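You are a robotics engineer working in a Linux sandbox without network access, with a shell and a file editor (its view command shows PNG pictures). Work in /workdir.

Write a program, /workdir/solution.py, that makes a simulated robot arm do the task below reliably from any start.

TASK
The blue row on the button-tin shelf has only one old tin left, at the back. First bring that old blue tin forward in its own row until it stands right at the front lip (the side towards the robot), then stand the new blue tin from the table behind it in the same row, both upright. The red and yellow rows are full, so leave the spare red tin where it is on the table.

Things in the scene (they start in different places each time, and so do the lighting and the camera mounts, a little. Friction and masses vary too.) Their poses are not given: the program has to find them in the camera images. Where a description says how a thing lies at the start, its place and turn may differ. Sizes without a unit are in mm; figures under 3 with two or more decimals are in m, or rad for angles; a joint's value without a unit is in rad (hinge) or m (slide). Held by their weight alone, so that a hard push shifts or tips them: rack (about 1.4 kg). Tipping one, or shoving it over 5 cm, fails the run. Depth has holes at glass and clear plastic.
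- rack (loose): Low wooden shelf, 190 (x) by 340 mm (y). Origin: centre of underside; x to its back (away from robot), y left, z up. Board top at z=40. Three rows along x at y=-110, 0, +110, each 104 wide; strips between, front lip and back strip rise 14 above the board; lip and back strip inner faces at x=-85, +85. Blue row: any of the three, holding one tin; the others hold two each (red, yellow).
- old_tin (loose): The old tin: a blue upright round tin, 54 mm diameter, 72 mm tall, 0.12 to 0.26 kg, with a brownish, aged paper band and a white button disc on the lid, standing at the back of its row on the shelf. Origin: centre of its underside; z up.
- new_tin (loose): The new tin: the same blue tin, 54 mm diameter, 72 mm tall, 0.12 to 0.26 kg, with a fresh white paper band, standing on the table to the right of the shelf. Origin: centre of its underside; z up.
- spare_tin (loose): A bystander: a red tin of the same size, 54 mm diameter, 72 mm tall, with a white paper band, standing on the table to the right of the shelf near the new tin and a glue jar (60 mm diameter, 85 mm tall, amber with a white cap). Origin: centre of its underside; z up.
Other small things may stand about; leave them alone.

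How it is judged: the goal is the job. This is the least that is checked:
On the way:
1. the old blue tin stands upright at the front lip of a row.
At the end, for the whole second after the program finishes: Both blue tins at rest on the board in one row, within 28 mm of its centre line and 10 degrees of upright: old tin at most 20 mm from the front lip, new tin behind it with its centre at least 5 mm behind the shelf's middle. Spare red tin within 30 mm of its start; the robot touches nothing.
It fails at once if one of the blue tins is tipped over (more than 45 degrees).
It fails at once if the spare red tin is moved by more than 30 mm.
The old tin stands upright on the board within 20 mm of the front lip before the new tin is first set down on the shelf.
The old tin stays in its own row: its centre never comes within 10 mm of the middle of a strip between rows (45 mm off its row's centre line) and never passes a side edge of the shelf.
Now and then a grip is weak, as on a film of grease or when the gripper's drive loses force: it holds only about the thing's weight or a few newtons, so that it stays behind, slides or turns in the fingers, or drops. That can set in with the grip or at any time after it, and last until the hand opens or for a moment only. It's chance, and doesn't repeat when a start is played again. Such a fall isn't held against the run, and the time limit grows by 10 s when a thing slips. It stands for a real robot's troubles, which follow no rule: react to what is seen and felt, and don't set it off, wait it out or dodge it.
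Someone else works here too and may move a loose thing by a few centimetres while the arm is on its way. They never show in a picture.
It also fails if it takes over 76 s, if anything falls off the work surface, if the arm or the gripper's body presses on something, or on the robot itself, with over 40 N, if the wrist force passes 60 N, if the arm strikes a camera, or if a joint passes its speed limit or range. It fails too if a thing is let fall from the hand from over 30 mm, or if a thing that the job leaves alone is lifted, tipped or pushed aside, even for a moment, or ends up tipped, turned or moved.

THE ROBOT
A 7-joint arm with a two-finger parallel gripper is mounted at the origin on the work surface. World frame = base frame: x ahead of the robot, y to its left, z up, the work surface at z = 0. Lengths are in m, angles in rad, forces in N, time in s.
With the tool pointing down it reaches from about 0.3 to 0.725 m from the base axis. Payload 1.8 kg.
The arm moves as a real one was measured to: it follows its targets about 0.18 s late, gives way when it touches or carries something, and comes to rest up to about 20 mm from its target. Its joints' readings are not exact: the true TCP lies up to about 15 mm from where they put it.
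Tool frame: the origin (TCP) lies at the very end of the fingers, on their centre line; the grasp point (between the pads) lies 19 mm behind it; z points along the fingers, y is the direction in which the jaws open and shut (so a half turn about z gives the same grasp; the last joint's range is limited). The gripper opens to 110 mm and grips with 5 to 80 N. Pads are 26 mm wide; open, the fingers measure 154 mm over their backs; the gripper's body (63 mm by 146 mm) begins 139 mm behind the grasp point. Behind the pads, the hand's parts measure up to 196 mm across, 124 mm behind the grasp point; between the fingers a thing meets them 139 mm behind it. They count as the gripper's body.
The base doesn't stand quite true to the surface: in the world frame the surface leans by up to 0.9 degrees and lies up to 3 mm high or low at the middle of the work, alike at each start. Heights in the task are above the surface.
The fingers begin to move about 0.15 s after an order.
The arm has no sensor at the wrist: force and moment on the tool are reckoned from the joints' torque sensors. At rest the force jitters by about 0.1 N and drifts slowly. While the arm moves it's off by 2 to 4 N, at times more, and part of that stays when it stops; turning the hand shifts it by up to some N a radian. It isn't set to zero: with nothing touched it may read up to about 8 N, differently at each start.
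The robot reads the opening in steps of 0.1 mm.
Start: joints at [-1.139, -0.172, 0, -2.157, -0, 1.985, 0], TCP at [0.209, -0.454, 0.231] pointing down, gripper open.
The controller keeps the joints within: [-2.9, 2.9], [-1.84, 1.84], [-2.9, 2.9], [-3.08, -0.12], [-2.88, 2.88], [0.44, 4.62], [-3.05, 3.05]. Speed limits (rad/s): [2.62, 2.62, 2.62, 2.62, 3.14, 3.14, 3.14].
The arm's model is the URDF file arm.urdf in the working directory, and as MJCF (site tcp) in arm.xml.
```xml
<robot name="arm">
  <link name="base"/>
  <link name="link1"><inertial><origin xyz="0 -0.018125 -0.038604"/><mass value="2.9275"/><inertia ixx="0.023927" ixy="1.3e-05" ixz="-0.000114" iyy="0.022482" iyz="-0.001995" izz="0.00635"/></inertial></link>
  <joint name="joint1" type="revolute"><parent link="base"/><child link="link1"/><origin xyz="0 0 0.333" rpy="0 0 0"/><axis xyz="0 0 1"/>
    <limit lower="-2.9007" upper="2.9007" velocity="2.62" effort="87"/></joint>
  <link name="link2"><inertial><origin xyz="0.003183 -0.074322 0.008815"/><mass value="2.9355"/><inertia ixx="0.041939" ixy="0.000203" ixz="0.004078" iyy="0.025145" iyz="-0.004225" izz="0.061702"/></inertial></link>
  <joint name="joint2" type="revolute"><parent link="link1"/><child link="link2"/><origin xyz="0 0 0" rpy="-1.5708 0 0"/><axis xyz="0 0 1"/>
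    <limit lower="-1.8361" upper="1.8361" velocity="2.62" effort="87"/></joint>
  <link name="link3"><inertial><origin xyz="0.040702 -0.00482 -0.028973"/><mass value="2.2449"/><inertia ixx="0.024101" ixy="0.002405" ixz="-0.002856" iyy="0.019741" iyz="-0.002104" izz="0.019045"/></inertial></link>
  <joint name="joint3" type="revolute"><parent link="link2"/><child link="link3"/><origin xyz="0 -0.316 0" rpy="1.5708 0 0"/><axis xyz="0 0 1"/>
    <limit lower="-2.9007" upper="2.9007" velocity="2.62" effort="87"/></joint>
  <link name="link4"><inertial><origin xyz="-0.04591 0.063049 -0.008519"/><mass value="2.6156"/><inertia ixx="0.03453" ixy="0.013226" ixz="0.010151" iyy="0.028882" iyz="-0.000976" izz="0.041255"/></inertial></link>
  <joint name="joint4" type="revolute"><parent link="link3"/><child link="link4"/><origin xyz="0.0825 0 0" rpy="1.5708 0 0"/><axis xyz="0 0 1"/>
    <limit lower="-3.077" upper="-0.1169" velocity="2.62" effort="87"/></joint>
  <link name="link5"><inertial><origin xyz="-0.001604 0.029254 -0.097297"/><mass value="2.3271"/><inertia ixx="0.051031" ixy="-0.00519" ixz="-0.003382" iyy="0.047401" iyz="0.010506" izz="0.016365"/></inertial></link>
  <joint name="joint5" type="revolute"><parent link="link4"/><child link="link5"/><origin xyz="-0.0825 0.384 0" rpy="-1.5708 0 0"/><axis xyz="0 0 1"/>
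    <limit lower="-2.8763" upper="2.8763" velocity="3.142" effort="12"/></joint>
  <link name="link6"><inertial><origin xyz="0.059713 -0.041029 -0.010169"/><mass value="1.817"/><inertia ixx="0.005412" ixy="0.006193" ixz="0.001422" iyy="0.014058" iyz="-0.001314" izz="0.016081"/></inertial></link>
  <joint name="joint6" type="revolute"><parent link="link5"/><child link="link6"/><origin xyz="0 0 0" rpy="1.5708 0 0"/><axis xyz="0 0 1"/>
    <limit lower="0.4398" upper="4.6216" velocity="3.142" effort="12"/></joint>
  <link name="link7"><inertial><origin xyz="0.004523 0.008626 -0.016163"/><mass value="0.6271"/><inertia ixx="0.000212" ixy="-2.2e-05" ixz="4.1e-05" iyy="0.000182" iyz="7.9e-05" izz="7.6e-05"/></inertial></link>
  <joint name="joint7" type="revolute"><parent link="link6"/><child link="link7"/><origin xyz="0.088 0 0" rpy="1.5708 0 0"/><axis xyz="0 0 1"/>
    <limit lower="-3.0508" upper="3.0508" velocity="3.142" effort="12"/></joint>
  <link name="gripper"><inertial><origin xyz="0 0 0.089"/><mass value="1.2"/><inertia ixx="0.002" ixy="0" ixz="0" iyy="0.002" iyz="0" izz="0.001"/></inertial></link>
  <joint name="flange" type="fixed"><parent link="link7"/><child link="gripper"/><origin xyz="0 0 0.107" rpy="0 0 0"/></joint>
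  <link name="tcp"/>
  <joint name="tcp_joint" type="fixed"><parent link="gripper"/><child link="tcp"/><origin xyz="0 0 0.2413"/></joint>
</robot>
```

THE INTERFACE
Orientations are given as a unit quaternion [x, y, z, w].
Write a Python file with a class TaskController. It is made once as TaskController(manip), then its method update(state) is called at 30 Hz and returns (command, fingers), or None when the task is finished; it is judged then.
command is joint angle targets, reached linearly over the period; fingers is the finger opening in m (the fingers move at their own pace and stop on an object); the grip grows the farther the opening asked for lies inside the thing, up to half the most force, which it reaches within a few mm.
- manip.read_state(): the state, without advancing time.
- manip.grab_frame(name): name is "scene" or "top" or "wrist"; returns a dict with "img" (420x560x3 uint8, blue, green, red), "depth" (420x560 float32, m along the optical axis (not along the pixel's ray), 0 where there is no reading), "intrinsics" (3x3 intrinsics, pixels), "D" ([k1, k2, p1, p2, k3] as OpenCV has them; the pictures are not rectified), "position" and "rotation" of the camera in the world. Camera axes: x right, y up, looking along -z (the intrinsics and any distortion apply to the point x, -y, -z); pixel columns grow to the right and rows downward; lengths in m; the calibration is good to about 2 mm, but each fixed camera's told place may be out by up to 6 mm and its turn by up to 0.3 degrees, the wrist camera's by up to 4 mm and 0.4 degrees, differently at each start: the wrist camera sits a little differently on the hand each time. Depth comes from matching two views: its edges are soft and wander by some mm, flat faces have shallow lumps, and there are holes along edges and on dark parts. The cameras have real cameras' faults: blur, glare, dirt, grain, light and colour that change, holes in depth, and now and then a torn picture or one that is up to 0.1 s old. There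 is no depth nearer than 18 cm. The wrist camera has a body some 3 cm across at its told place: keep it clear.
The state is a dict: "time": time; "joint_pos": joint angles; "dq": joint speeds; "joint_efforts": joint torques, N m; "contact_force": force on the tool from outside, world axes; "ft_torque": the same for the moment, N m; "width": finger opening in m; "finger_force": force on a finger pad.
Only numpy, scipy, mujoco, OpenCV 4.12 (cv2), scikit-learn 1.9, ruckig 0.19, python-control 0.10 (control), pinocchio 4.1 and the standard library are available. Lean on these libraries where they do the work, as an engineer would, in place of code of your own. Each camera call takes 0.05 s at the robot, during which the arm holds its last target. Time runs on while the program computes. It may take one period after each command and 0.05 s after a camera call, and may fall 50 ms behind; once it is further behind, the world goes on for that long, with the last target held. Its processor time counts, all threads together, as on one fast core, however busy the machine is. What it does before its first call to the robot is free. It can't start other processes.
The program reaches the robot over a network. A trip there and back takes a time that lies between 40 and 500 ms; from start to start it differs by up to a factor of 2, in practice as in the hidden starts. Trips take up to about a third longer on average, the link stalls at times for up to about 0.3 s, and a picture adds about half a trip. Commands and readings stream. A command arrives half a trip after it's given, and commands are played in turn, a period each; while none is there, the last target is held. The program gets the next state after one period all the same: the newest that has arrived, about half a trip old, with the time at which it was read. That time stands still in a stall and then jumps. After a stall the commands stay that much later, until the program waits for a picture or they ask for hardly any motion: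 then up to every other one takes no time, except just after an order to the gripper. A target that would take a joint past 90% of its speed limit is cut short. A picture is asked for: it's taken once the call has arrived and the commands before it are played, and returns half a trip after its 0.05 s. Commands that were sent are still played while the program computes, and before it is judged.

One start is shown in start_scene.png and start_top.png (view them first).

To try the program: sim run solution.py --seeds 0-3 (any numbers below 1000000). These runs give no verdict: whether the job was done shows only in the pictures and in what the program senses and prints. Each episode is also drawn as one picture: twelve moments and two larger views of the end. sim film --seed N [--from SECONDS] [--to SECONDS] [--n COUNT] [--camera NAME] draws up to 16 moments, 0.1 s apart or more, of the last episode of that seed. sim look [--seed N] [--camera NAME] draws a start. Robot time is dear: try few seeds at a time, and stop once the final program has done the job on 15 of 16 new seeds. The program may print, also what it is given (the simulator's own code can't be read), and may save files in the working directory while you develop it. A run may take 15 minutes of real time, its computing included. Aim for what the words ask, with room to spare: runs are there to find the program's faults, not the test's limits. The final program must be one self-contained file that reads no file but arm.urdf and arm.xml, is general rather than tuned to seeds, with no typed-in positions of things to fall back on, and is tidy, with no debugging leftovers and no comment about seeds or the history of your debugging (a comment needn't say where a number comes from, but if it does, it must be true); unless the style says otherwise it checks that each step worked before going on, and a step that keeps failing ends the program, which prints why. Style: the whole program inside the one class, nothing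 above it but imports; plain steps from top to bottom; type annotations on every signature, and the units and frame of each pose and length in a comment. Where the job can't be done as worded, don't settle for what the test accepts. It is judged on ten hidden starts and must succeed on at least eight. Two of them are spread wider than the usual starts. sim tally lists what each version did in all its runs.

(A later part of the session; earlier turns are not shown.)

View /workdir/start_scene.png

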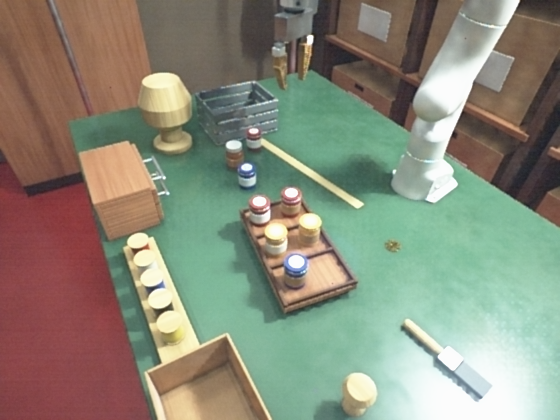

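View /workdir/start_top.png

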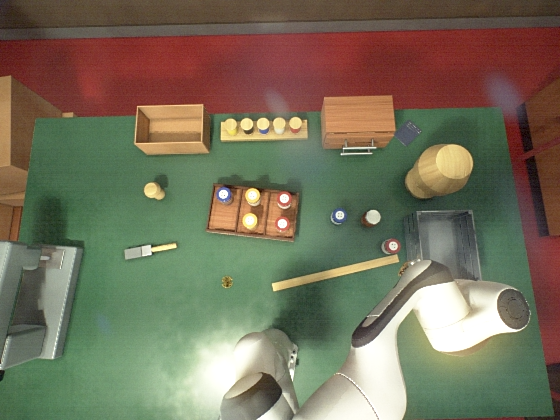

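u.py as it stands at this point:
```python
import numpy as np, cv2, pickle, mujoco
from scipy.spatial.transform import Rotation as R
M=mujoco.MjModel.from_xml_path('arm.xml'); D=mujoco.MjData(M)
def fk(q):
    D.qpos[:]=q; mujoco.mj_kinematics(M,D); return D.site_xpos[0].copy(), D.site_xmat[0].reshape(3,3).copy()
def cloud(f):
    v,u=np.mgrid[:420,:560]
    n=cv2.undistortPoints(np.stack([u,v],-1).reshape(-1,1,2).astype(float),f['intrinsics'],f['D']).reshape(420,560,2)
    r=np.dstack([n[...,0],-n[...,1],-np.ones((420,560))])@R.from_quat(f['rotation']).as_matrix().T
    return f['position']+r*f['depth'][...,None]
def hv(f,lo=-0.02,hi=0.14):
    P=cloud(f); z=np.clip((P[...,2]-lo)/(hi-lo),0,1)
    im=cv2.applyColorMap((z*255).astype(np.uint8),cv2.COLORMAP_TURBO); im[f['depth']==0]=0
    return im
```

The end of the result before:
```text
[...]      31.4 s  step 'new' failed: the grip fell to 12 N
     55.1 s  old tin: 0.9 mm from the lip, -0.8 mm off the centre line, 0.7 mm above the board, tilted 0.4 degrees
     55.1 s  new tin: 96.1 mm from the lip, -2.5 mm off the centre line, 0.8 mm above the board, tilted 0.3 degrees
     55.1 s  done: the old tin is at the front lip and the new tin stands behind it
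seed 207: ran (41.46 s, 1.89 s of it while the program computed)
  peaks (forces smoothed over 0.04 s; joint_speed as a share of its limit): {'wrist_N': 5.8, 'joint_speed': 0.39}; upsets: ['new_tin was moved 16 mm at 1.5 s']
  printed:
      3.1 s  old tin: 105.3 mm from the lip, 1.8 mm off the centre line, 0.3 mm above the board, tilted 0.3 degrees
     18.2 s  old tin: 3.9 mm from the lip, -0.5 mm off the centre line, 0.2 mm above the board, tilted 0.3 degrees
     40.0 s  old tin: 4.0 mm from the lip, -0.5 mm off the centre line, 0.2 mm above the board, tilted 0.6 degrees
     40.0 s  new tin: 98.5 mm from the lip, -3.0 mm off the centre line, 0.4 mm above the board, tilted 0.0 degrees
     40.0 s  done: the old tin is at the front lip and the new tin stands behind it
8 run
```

```bash
cd /workdir; python - <<'E'
from u import *
for n in (3,7):
    log,_=pickle.load(open('d/r%d.pkl'%n,'rb')); print([(round(l[0]['time'],1),round(l[0]['finger_force'],1),round(l[0]['width']*1e3,1)) for l in log[::12] if l[0]['finger_force']>1])
E
sim film --seed 206 --from 29 --to 36 --n 12
```

```bash
cd /workdir; sim run solution.py --seeds 208-215
```

```text
[(7.6, 40.0, 51.5), (8.0, 21.2, 51.7), (8.4, 21.2, 51.7), (8.8, 21.2, 51.7), (9.2, 21.2, 51.7), (10.0, 21.2, 51.7), (10.3, 21.2, 51.7), (10.8, 21.2, 51.7), (11.2, 21.2, 51.7), (11.6, 21.2, 51.7), (12.0, 21.2, 51.7), (12.4, 21.2, 51.7), (13.0, 21.2, 51.7), (13.4, 21.2, 51.7), (13.8, 21.2, 51.7), (14.2, 21.2, 51.7), (14.6, 21.2, 51.7), (15.0, 21.2, 51.7), (15.4, 21.2, 51.7), (16.1, 40.9, 51.0), (25.4, 39.9, 50.8), (25.8, 39.9, 50.8), (26.2, 39.9, 50.8), (26.8, 39.9, 50.8), (27.2, 39.9, 50.8), (27.6, 39.9, 50.8), (28.0, 39.9, 50.8), (28.4, 39.9, 50.8), (28.8, 39.9, 50.8), (29.2, 39.9, 50.8), (29.6, 39.9, 50.8), (30.0, 39.9, 50.8), (30.4, 39.9, 50.8), (31.0, 39.9, 50.8), (31.4, 39.9, 50.8), (31.8, 39.9, 50.8), (32.2, 39.9, 50.8), (32.6, 39.9, 50.8), (33.0, 39.9, 50.8), (33.5, 39.9, 50.8), (33.8, 39.9, 50.8), (34.4, 39.9, 50.8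), (34.9, 39.9, 50.8), (35.3, 39.9, 50.8), (35.7, 39.9, 50.8), (36.1, 39.9, 50.8), (36.8, 39.9, 50.8)]
[(7.8, 40.0, 51.5), (8.2, 40.0, 51.5), (8.6, 15.8, 52.1), (9.0, 15.8, 52.1), (9.3, 15.8, 52.0), (10.1, 15.8, 52.0), (10.5, 15.8, 52.0), (10.9, 9.0, 52.5), (18.8, 40.0, 50.8), (19.2, 40.0, 50.8), (19.6, 40.0, 50.8), (20.0, 40.0, 50.8), (20.4, 40.0, 50.8), (21.0, 40.0, 50.8), (21.4, 40.0, 50.8), (21.8, 40.0, 50.8), (22.2, 40.0, 50.8), (22.6, 40.0, 50.8), (23.0, 40.0, 50.8), (23.4, 40.0, 50.8), (24.1, 40.0, 50.8), (24.5, 40.0, 50.8), (24.9, 40.0, 50.8), (25.3, 40.0, 50.8), (25.7, 40.0, 50.8), (26.1, 40.0, 50.8), (26.8, 30.8, 51.2), (37.8, 40.0, 50.8), (38.2, 40.0, 50.8), (38.6, 40.0, 50.8), (39.1, 40.0, 50.8), (39.5, 40.0, 50.8), (39.9, 40.0, 50.8), (40.3, 40.0, 50.8), (40.7, 40.0, 50.8), (41.1, 40.0, 50.8), (41.5, 40.0, 50.8), (42.2, 40.0, 50.8), (42.6, 40.0, 50.8), (43.0, 40.0, 50.8), (43.4, 40.0, 50.8), (43.8, 40.0, 50.8), (44.5, 40.0, 50.8), (44.9, 40.0, 50.8), (45.3, 40.0, 50.8), (45.7, 40.0, 50.8), (46.1, 40.0, 50.8), (46.8, 28.3, 51.3)]
picture: /workdir/pics/part_0_206.png
```

```text
seed 208: ran (43.18 s, 2.03 s of it while the program computed)
  peaks (forces smoothed over 0.04 s; joint_speed as a share of its limit): {'wrist_N': 5.63, 'joint_speed': 0.49}
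  printed:
      3.9 s  old tin: 110.7 mm from the lip, -3.3 mm off the centre line, 0.6 mm above the board, tilted 0.5 degrees
     18.9 s  old tin: 1.3 mm from the lip, -0.5 mm off the centre line, 0.6 mm above the board, tilted 0.6 degrees
     41.7 s  old tin: 1.5 mm from the lip, -0.3 mm off the centre line, 0.6 mm above the board, tilted 0.6 degrees
     41.7 s  new tin: 97.6 mm from the lip, -1.9 mm off the centre line, 0.7 mm above the board, tilted 0.1 degrees
     41.7 s  done: the old tin is at the front lip and the new tin stands behind it
seed 209: ran (41.16 s, 2.0 s of it while the program computed)
  peaks (forces smoothed over 0.04 s; joint_speed as a share of its limit): {'wrist_N': 5.95, 'joint_speed': 0.5}
  printed:
      3.5 s  old tin: 101.1 mm from the lip, 4.0 mm off the centre line, 0.4 mm above the board, tilted 0.2 degrees
     19.1 s  old tin: 3.5 mm from the lip, 0.3 mm off the centre line, 0.4 mm above the board, tilted 0.7 degrees
     39.7 s  old tin: 3.4 mm from the lip, 0.5 mm off the centre line, 0.4 mm above the board, tilted 0.7 degrees
     39.7 s  new tin: 96.3 mm from the lip, -2.4 mm off the centre line, 0.5 mm above the board, tilted 0.1 degrees
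     39.7 s  done: the old tin is at the front lip and the new tin stands behind it
seed 210: ran (46.63 s, 2.09 s of it while the program computed)
  peaks (forces smoothed over 0.04 s; joint_speed as a share of its limit): {'wrist_N': 5.17, 'joint_speed': 0.49}; upsets: ['new_tin was moved 23 mm at 21.4 s']
  printed:
      4.0 s  old tin: 105.2 mm from the lip, 5.1 mm off the centre line, 0.6 mm above the board, tilted 0.4 degrees
     17.7 s  old tin: 2.6 mm from the lip, -0.5 mm off the centre line, 0.6 mm above the board, tilted 0.6 degrees
     45.1 s  old tin: 2.1 mm from the lip, -0.5 mm off the centre line, 0.6 mm above the board, tilted 0.5 degrees
     45.1 s  new tin: 96.0 mm from the lip, -2.1 mm off the centre line, 0.6 mm above the board, tilted 0.1 degrees
     45.1 s  done: the old tin is at the front lip and the new tin stands behind it
seed 211: ran (45.65 s, 2.17 s of it while the program computed)
  peaks (forces smoothed over 0.04 s; joint_speed as a share of its limit): {'wrist_N': 5.49, 'joint_speed': 0.49}; upsets: ['new_tin was moved 22 mm at 25.8 s']
  printed:
      3.7 s  old tin: 107.1 mm from the lip, -5.1 mm off the centre line, 0.3 mm above the board, tilted 0.0 degrees
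      8.5 s  gripping the old tin again: the grip fell to 11 N
     23.1 s  old tin: 3.9 mm from the lip, 0.1 mm off the centre line, 0.4 mm above the board, tilted 0.6 degrees
     44.2 s  old tin: 3.3 mm from the lip, -0.1 mm off the centre line, 0.4 mm above the board, tilted 0.5 degrees
     44.2 s  new tin: 95.9 mm from the lip, -2.4 mm off the centre line, 0.4 mm above the board, tilted 0.2 degrees
     44.2 s  done: the old tin is at the front lip and the new tin stands behind it
seed 212: ran (42.32 s, 1.59 s of it while the program computed)
  peaks (forces smoothed over 0.04 s; joint_speed as a share of its limit): {'wrist_N': 7.0, 'joint_speed': 0.48}
  printed:
      3.1 s  old tin: 101.8 mm from the lip, -5.5 mm off the centre line, 0.4 mm above the board, tilted 0.4 degrees
     18.2 s  old tin: 4.3 mm from the lip, 0.4 mm off the centre line, 0.4 mm above the board, tilted 0.4 degrees
     40.9 s  old tin: 4.3 mm from the lip, 0.6 mm off the centre line, 0.4 mm above the board, tilted 0.4 degrees
     40.9 s  new tin: 95.1 mm from the lip, -2.7 mm off the centre line, 0.4 mm above the board, tilted 0.3 degrees
     40.9 s  done: the old tin is at the front lip and the new tin stands behind it
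seed 213: ran (48.33 s, 1.58 s of it while the program computed)
  peaks (forces smoothed over 0.04 s; joint_speed as a share of its limit): {'wrist_N': 4.69, 'joint_speed': 0.51}
  printed:
      3.1 s  old tin: 104.2 mm from the lip, 5.6 mm off the centre line, 0.5 mm above the board, tilted 0.3 degrees
     16.0 s  old tin: 1.8 mm from the lip, -0.6 mm off the centre line, 0.5 mm above the board, tilted 0.5 degrees
     27.1 s  gripping the new tin again: it slid 5 mm in the fingers
     46.9 s  old tin: 2.2 mm from the lip, -0.4 mm off the centre line, 0.5 mm above the board, tilted 0.4 degrees
     46.9 s  new tin: 96.7 mm from the lip, -0.9 mm off the centre line, 0.5 mm above the board, tilted 0.3 degrees
     46.9 s  done: the old tin is at the front lip and the new tin stands behind it
seed 214: ran (47.82 s, 1.62 s of it while the program computed)
  peaks (forces smoothed over 0.04 s; joint_speed as a share of its limit): {'wrist_N': 4.94, 'joint_speed': 0.49}; upsets: ['new_tin was moved 24 mm at 23.5 s']
  printed:
      3.4 s  old tin: 99.5 mm from the lip, -0.5 mm off the centre line, 0.4 mm above the board, tilted 0.2 degrees
      8.3 s  gripping the old tin again: the grip fell to 18 N
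     22.1 s  old tin: 1.3 mm from the lip, 0.8 mm off the centre line, 0.4 mm above the board, tilted 0.4 degrees
     46.3 s  old tin: 1.8 mm from the lip, 1.0 mm off the centre line, 0.3 mm above the board, tilted 0.6 degrees
     46.3 s  new tin: 96.8 mm from the lip, -1.6 mm off the centre line, 0.4 mm above the board, tilted 0.2 degrees
     46.3 s  done: the old tin is at the front lip and the new tin stands behind it
seed 215: ran (43.99 s, 1.77 s of it while the program computed)
  peaks (forces smoothed over 0.04 s; joint_speed as a share of its limit): {'wrist_N': 6.52, 'joint_speed': 0.45}; upsets: ['new_tin was moved 25 mm at 1.5 s']
  printed:
      3.2 s  old tin: 105.8 mm from the lip, -6.4 mm off the centre line, 0.2 mm above the board, tilted 0.1 degrees
     20.4 s  old tin: 1.5 mm from the lip, -0.5 mm off the centre line, 0.1 mm above the board, tilted 0.1 degrees
     42.5 s  old tin: 1.6 mm from the lip, -0.6 mm off the centre line, 0.2 mm above the board, tilted 0.4 degrees
     42.5 s  new tin: 95.1 mm from the lip, -1.8 mm off the centre line, 0.2 mm above the board, tilted 0.2 degrees
     42.5 s  done: the old tin is at the front lip and the new tin stands behind it
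seed 208 drawn, picture: /workdir/pics/film_36_208.png
seed 209 drawn, picture: /workdir/pics/film_36_209.png
seed 210 drawn, picture: /workdir/pics/film_36_210.png
seed 211 drawn, picture: /workdir/pics/film_36_211.png
seed 212 drawn, picture: /workdir/pics/film_36_212.png
seed 213 drawn, picture: /workdir/pics/film_36_213.png
seed 214 drawn, picture: /workdir/pics/film_36_214.png
seed 215 drawn, picture: /workdir/pics/film_36_215.png
8 run
```

```bash
cd /workdir; python - <<'E'
import cv2,glob,numpy as np
ims=[]
for s in range(200,216):
    f=glob.glob('pics/film_*_%d.png'%s)[0]; im=cv2.imread(f)
    a=cv2.resize(im[675:,:600],(280,210)); b=cv2.resize(im[490:675,960:1160],(227,210))
    c=np.hstack([a,b]); cv2.putText(c,str(s),(5,200),0,.7,(0,255,255),2); ims.append(c)
cv2.imwrite('v.png',np.vstack([np.hstack(ims[i:i+4]) for i in range(0,16,4)]))
E
sim tally; grep -niE "seed|debug|DBG|pickle" solution.py; sed -n 128,345p solution.py
```

View /workdir/v.png

View /workdir/pics/part_0_206.png

```text
version 1, probe.py: 1 runs, on seeds 0; peak wrist force 0 N, highest fall 0 mm, largest shift of a thing to be left alone 0 mm
version 2, probe.py: 1 runs, on seeds 0; peak wrist force 2 N, highest fall 0 mm, largest shift of a thing to be left alone 0 mm
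version 3, dbg.py: 2 runs, on seeds 0-1; peak wrist force 4 N, highest fall 0 mm, largest shift of a thing to be left alone 0 mm
version 4, dbg.py: 6 runs, on seeds 2-7; peak wrist force 7 N, highest fall 0 mm, largest shift of a thing to be left alone 0 mm
version 5, inj0.py: 1 runs, on seeds 8; peak wrist force 4 N, highest fall 6 mm, largest shift of a thing to be left alone 0 mm
version 6, inj1.py: 1 runs, on seeds 9; peak wrist force 4 N, highest fall 0 mm, largest shift of a thing to be left alone 0 mm
version 7, solution.py: 8 runs, on seeds 100-107; peak wrist force 6 N, highest fall 0 mm, largest shift of a thing to be left alone 0 mm
version 8, solution.py as it stands: 16 runs, on seeds 200-215; peak wrist force 7 N, highest fall 0 mm, largest shift of a thing to be left alone 0 mm
            return None
        return self.joints, self.fingers

    # ------------------------------------------------------------------ the job

    def run(self) -> Generator[None, None, None]:
        """Do what is left to do until both tins are seen in place or a step keeps failing."""
        self.joints = self.state["joint_pos"].copy()
        position, rotation = self.tool_pose(self.joints)
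        self.goal = np.append(position, np.arctan2(rotation[1, 0], rotation[0, 0]))

        tries: Counter[str] = Counter()
        step = resume = "survey"
        while step != "done":
            if tries[step] == self.ATTEMPTS:
                self.say(f"giving up: step '{step}' did not work in {self.ATTEMPTS} tries")
                return
            tries[step] += 1
            try:
                if step == "survey":
                    self.survey("top" if tries[step] % 2 else "scene")
                    step = "inspect"
                elif step == "inspect":
                    step = yield from self.inspect_row()
                    tries["inspect"] = 0
                elif step == "old":
                    yield from self.bring_old_tin_forward()
                    step = "inspect"
                elif step == "new":
                    yield from self.fetch_new_tin()
                    step = "inspect"
                else:
                    yield from self.recover()
                    step, tries["recover"] = resume, 0
            except self.StepFailed as failure:
                self.say(f"step '{step}' failed: {failure}")
                if step != "recover":
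                    step, resume = "recover", "inspect" if step == "old" else step
        self.say("done: the old tin is at the front lip and the new tin stands behind it")

    def survey(self, camera: str) -> None:
        """Find the shelf, the blue row and both blue tins with one of the fixed cameras."""
        view = self.look(camera)
        self.shelf, self.shelf_plane = self.fit_shelf(view, self.search_shelf(view, None)), self.plane
        tins = self.find_blue_tins(view)
        old = [tin for tin in tins if self.stands_on_board(tin)]
        new = [tin for tin in tins if abs(tin.bottom) < 0.010 and self.to_shelf(tin.xy)[1] < 0]
        if len(old) != 1 or not new:
            raise self.StepFailed(f"saw {len(old)} blue tins on the shelf and {len(new)} to its right")
        self.tins = {"old": old[0].xy, "new": max(new, key=lambda tin: tin.blueness).xy}
        self.row_y = self.ROW_PITCH * round(self.to_shelf(old[0].xy)[1] / self.ROW_PITCH)

        points = view.points[view.solid]
        off_the_hand = np.linalg.norm(points[:, :2] - self.goal[:2], axis=1) > 0.13
        self.tall_things = points[(points[:, 2] > 0.13) & (points[:, 2] < 0.35) & off_the_hand]

    def inspect_row(self) -> Generator[None, None, str]:
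        """Look at the blue row from above and name the next step: "old", "new" or "done"."""
        self.plane = self.shelf_plane
        x = 0.0 if self.to_shelf(self.tins["old"])[0] > 0 else -0.04
        yield from self.move(self.in_row(x), self.TRAVEL_HEIGHT, self.shelf[2], self.FAST)
        yield from self.come_to_rest()
        view = self.look_at_shelf()

        old = self.track(view, "old")
        self.say(f"old tin: {self.describe(old)}")
        if not self.is_at_lip(old):
            return "old"
        if not self.is_over_shelf(self.tins["new"]):
            return "new"
        new = self.track(view, "new")
        self.say(f"new tin: {self.describe(new)}")
        return "done" if self.is_behind(new) else "new"

    def bring_old_tin_forward(self) -> Generator[None, None, None]:
        """Carry the old tin just above the board to its row's centre line, and on to the lip."""
        yield from self.pick("old")
        lift = self.BOARD_HEIGHT + self.TEST_LIFT
        x, y = self.to_shelf(self.tins["old"])
        if abs(y - self.row_y) > 0.010:
            yield from self.move_tin(self.in_row(x - 0.005), lift, self.goal[3], self.SLOW)
        # Stopping short first keeps an overshoot from running the tin into the lip.
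        yield from self.move_tin(self.in_row(self.FRONT_X + 0.005), lift, self.shelf[2], self.SLOW)
        yield from self.stand_in_row(self.FRONT_X, 0.003)

    def fetch_new_tin(self) -> Generator[None, None, None]:
        """Carry the new tin over the other rows and stand it behind the old one."""
        yaw = self.choose_yaw(self.tall_things, self.tins["new"], self.TIN_HEIGHT - self.GRIP_DEPTH)
        viewpoint = self.tins["new"] - self.turned(np.array([0.03, 0.0]), yaw)
        yield from self.move(viewpoint, self.SEARCH_HEIGHT, yaw, self.FAST)
        yield from self.come_to_rest()
        if self.is_behind(self.track(self.look("wrist"), "new", reach=0.30)):
            return

        tin = yield from self.pick("new")
        yield from self.move_tin(tin.xy, self.CARRY_HEIGHT, self.goal[3], self.CARRY)

        self.ground, self.plane = None, self.shelf_plane
        for _ in range(2):
            yield from self.move_tin(self.in_row(self.BEHIND_X), self.CARRY_HEIGHT, self.shelf[2], self.CARRY)
            yield from self.come_to_rest()
            view = self.look_at_shelf()
            self.measure_held_tin(view)
            if self.sees_lid_at_lip(view):
                break
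        else:
            self.say("the old tin is no longer seen at the lip: putting the new tin back first")
            yield from self.recover()
            return

        yield from self.move_tin(self.in_row(self.BEHIND_X), self.CARRY_HEIGHT, self.shelf[2], self.SLOW)
        self.ground = self.BOARD_HEIGHT
        above_strips = self.BOARD_HEIGHT + self.STRIP_RISE + 0.004
        yield from self.move_tin(self.in_row(self.BEHIND_X), above_strips, self.shelf[2], self.SLOW)
        yield from self.stand_in_row(self.BEHIND_X, 0.008)

    def pick(self, name: str) -> Generator[None, None, Tin]:
        """Take the named tin, which is in the wrist camera's view, and return it as it stood."""
        tin = yield from self.hover_over(name)
        for _ in range(self.ATTEMPTS):
            tin = yield from self.straddle(name, tin)
            try:
                yield from self.grip_and_lift(name, tin)
                return tin
            except self.StepFailed as failure:
                self.say(f"gripping the {name} tin again: {failure}")
            yield from self.lower_held_tin()
            yield from self.set_fingers(self.OPEN_WIDTH)
            tin = self.track(self.look("wrist"), name, reach=0.02)
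        raise self.StepFailed("no grip holds the tin")

    def hover_over(self, name: str) -> Generator[None, None, Tin]:
        """Bring the hand over the tin, turned to clear its neighbours, and return the tin."""
        view = self.look("wrist")
        tin = self.track(view, name)
        for _ in range(self.ATTEMPTS):
            aim, lid = tin.xy, tin.bottom + self.TIN_HEIGHT
            obstacles = np.vstack([view.points[view.solid], self.tall_things])
            yaw = self.choose_yaw(obstacles, aim, lid - self.GRIP_DEPTH)
            yield from self.move(aim, max(lid, self.BOARD_HEIGHT + self.TIN_HEIGHT) + 0.025, yaw, self.CARRY)
            yield from self.settle(0.004)
            view = self.look("wrist")
            tin = self.track(view, name)
            if np.linalg.norm(tin.xy - aim) < 0.008:
                return tin
        raise self.StepFailed("the tin does not stay under the hand")

    def straddle(self, name: str, tin: Tin) -> Generator[None, None, Tin]:
        """Lower the open fingers until the tin is seen between the pads, and return it."""
        for allowed_miss in (0.004, 0.007):
            height = tin.bottom + self.TIN_HEIGHT - self.GRIP_DEPTH
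            yield from self.move(tin.xy, height, self.goal[3], self.SLOW)
            yield from self.settle(0.002)
            tin, tcp = self.track(self.look("wrist"), name), self.tcp_on_table()
            miss, depth = np.linalg.norm(tin.xy - tcp[:2]), tin.bottom + self.TIN_HEIGHT - tcp[2]
            if miss > 0.012 or abs(depth - self.GRIP_DEPTH) > 0.010:
                break
            if miss < allowed_miss:
                return tin
        raise self.StepFailed("the tin is not between the pads")

    def grip_and_lift(self, name: str, tin: Tin) -> Generator[None, None, None]:
        """Close the fingers, lift a little, and fail unless the tin is seen to come along."""
        hang = tin.bottom - self.tcp_on_table()[2]
        yield from self.set_fingers(self.GRIP_WIDTH)
        if abs(self.state["width"] - 2 * self.TIN_RADIUS) > 0.007:
            raise self.StepFailed(f"the fingers closed to {self.state['width'] * 1e3:.0f} mm")
        self.held, self.ground, self.source = name, tin.bottom, (tin, self.goal[3], self.plane)
        self.tin_offset = np.array([0.0, 0.0, hang])

        yield from self.move_tin(tin.xy, tin.bottom + self.TEST_LIFT, self.goal[3], self.SLOW)
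        yield from self.settle(0.004)
        self.measure_held_tin(self.look_at_shelf() if self.is_over_shelf(tin.xy) else self.look("wrist"))
        slide = hang - self.tin_offset[2]
        if slide > 0.003:
            raise self.StepFailed(f"it slid {slide * 1e3:.0f} mm in the fingers")

    def stand_in_row(self, x: float, tolerance: float) -> Generator[None, None, None]:
        """Set the held tin down at shelf x (m), to within a tolerance (m), and let go."""
        for _ in range(2):
            yield from self.settle(tolerance)
            self.measure_held_tin(self.look_at_shelf())
            yield from self.move_tin(self.in_row(x), self.BOARD_HEIGHT + 0.006, self.shelf[2], self.SLOW)
            yield from self.settle(tolerance / 2)
            yield from self.move_tin(self.in_row(x), self.BOARD_HEIGHT - 0.004, self.shelf[2], self.SLOW)
            yield from self.come_to_rest()
            tin = self.measure_held_tin(self.look_at_shelf())
            error = np.abs(self.to_shelf(tin.xy) - (x, self.row_y))
            if tin.bottom < self.BOARD_HEIGHT + 0.004 and np.all(error < (tolerance + 0.003, 0.010)):
                yield from self.release(self.TRAVEL_HEIGHT)
                return
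            yield from self.move_tin(tin.xy, tin.bottom + 0.008, self.shelf[2], self.SLOW)
        raise self.StepFailed(f"the tin does not come down in its place: {self.describe(tin)}")

    def release(self, height: float) -> Generator[None, None, None]:
        """Open the fingers and rise straight up to a height (m above the table)."""
        self.held = None
        yield from self.set_fingers(max(self.RELEASE_WIDTH, self.fingers))
        if self.state["width"] < self.RELEASE_WIDTH - 0.008:
            raise self.StepFailed("the fingers did not open")
        yield from self.move(self.to_table(self.goal[:3])[:2], height, self.goal[3], self.CARRY)
        self.fingers = self.OPEN_WIDTH

    def recover(self) -> Generator[None, None, None]:
        """Set a tin that is still held down, below the hand or where it came from, and rise."""
        if self.held and self.ground is None:
            tin, yaw, self.plane = self.source
            yield from self.move_tin(tin.xy, self.CARRY_HEIGHT, yaw, self.CARRY)
            self.ground = tin.bottom
        yield from self.lower_held_tin()
        yield from self.release(self.SEARCH_HEIGHT)

    def lower_held_tin(self) -> Generator[None, None, None]:
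        """Lower the tin, if there is one in the hand, straight down until it stands."""
        if self.held:
            xy = self.to_table(self.goal[:3])[:2]
            self.tins[self.held], self.held = xy, None
            height = self.ground - 0.006 - self.tin_offset[2]
```

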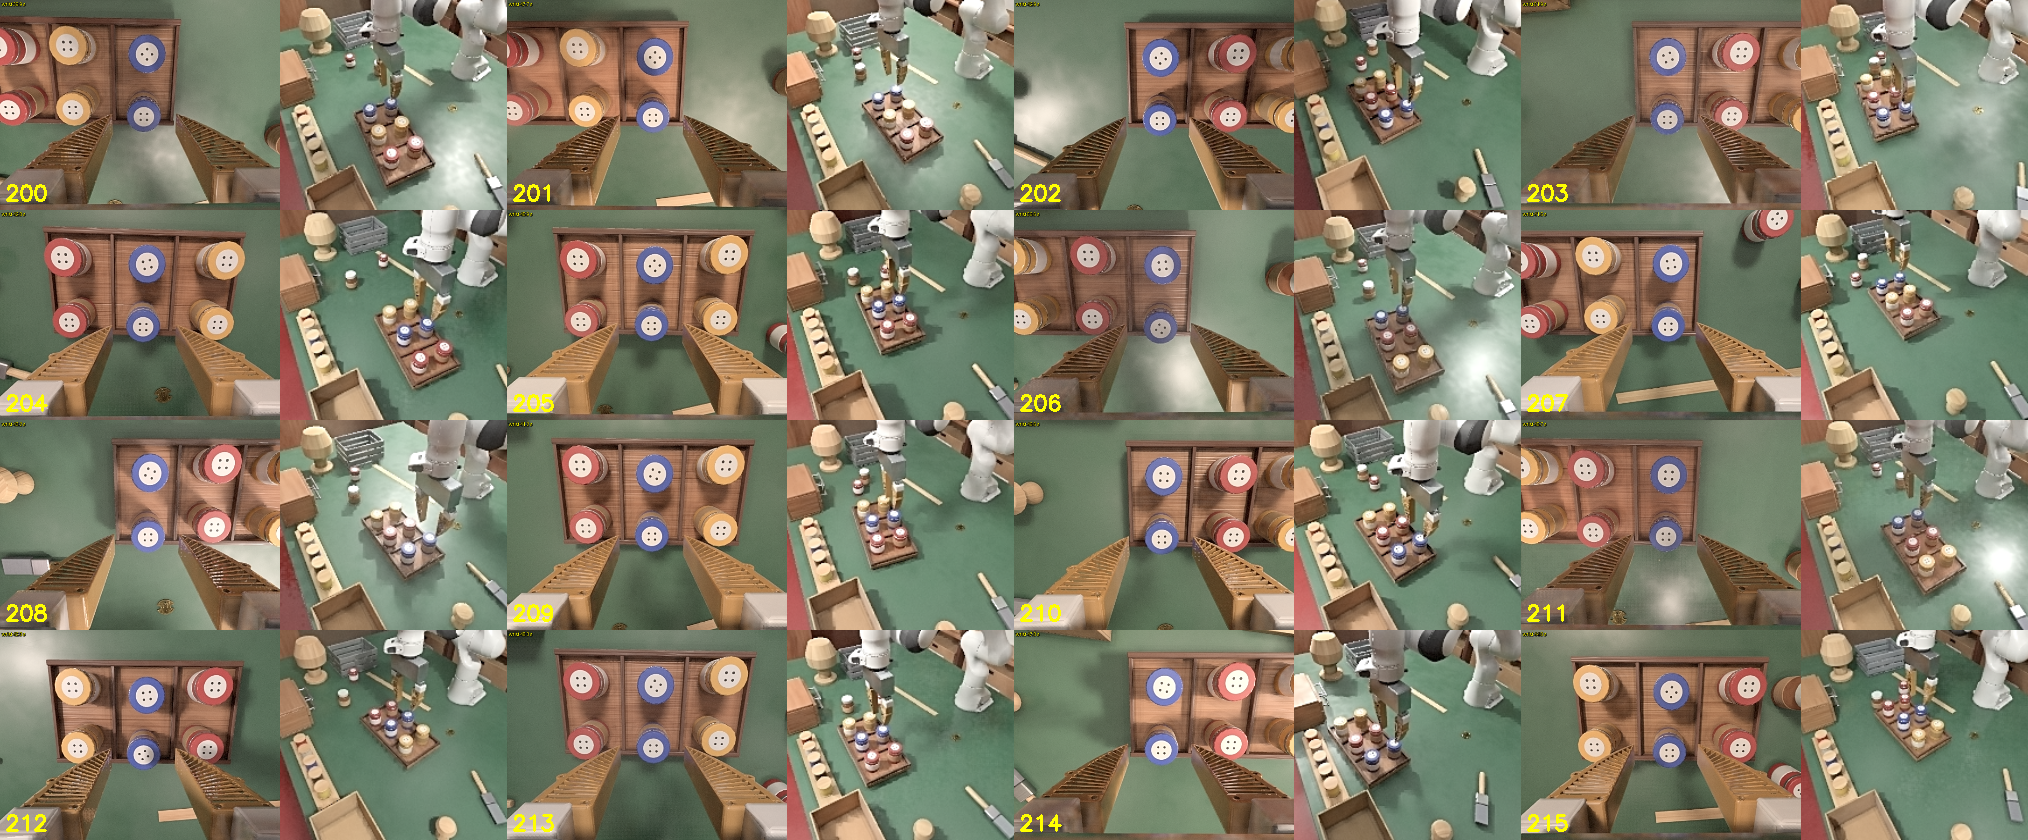

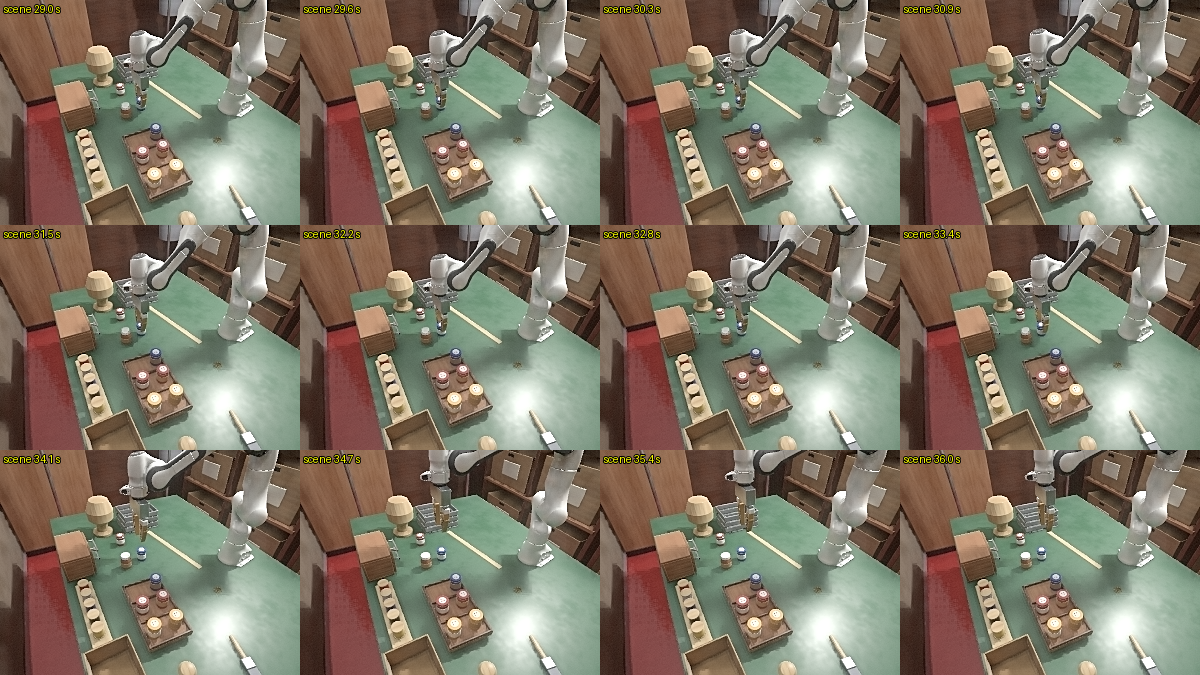

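```bash
cd /workdir; rm -rf d __pycache__ a.py u.py off.py pl.py mk.py dbg.py inj*.py probe.py v.png v2.png; ls
```

```text
arm.urdf
arm.xml
pics
solution.py
start_scene.png
start_top.png
```

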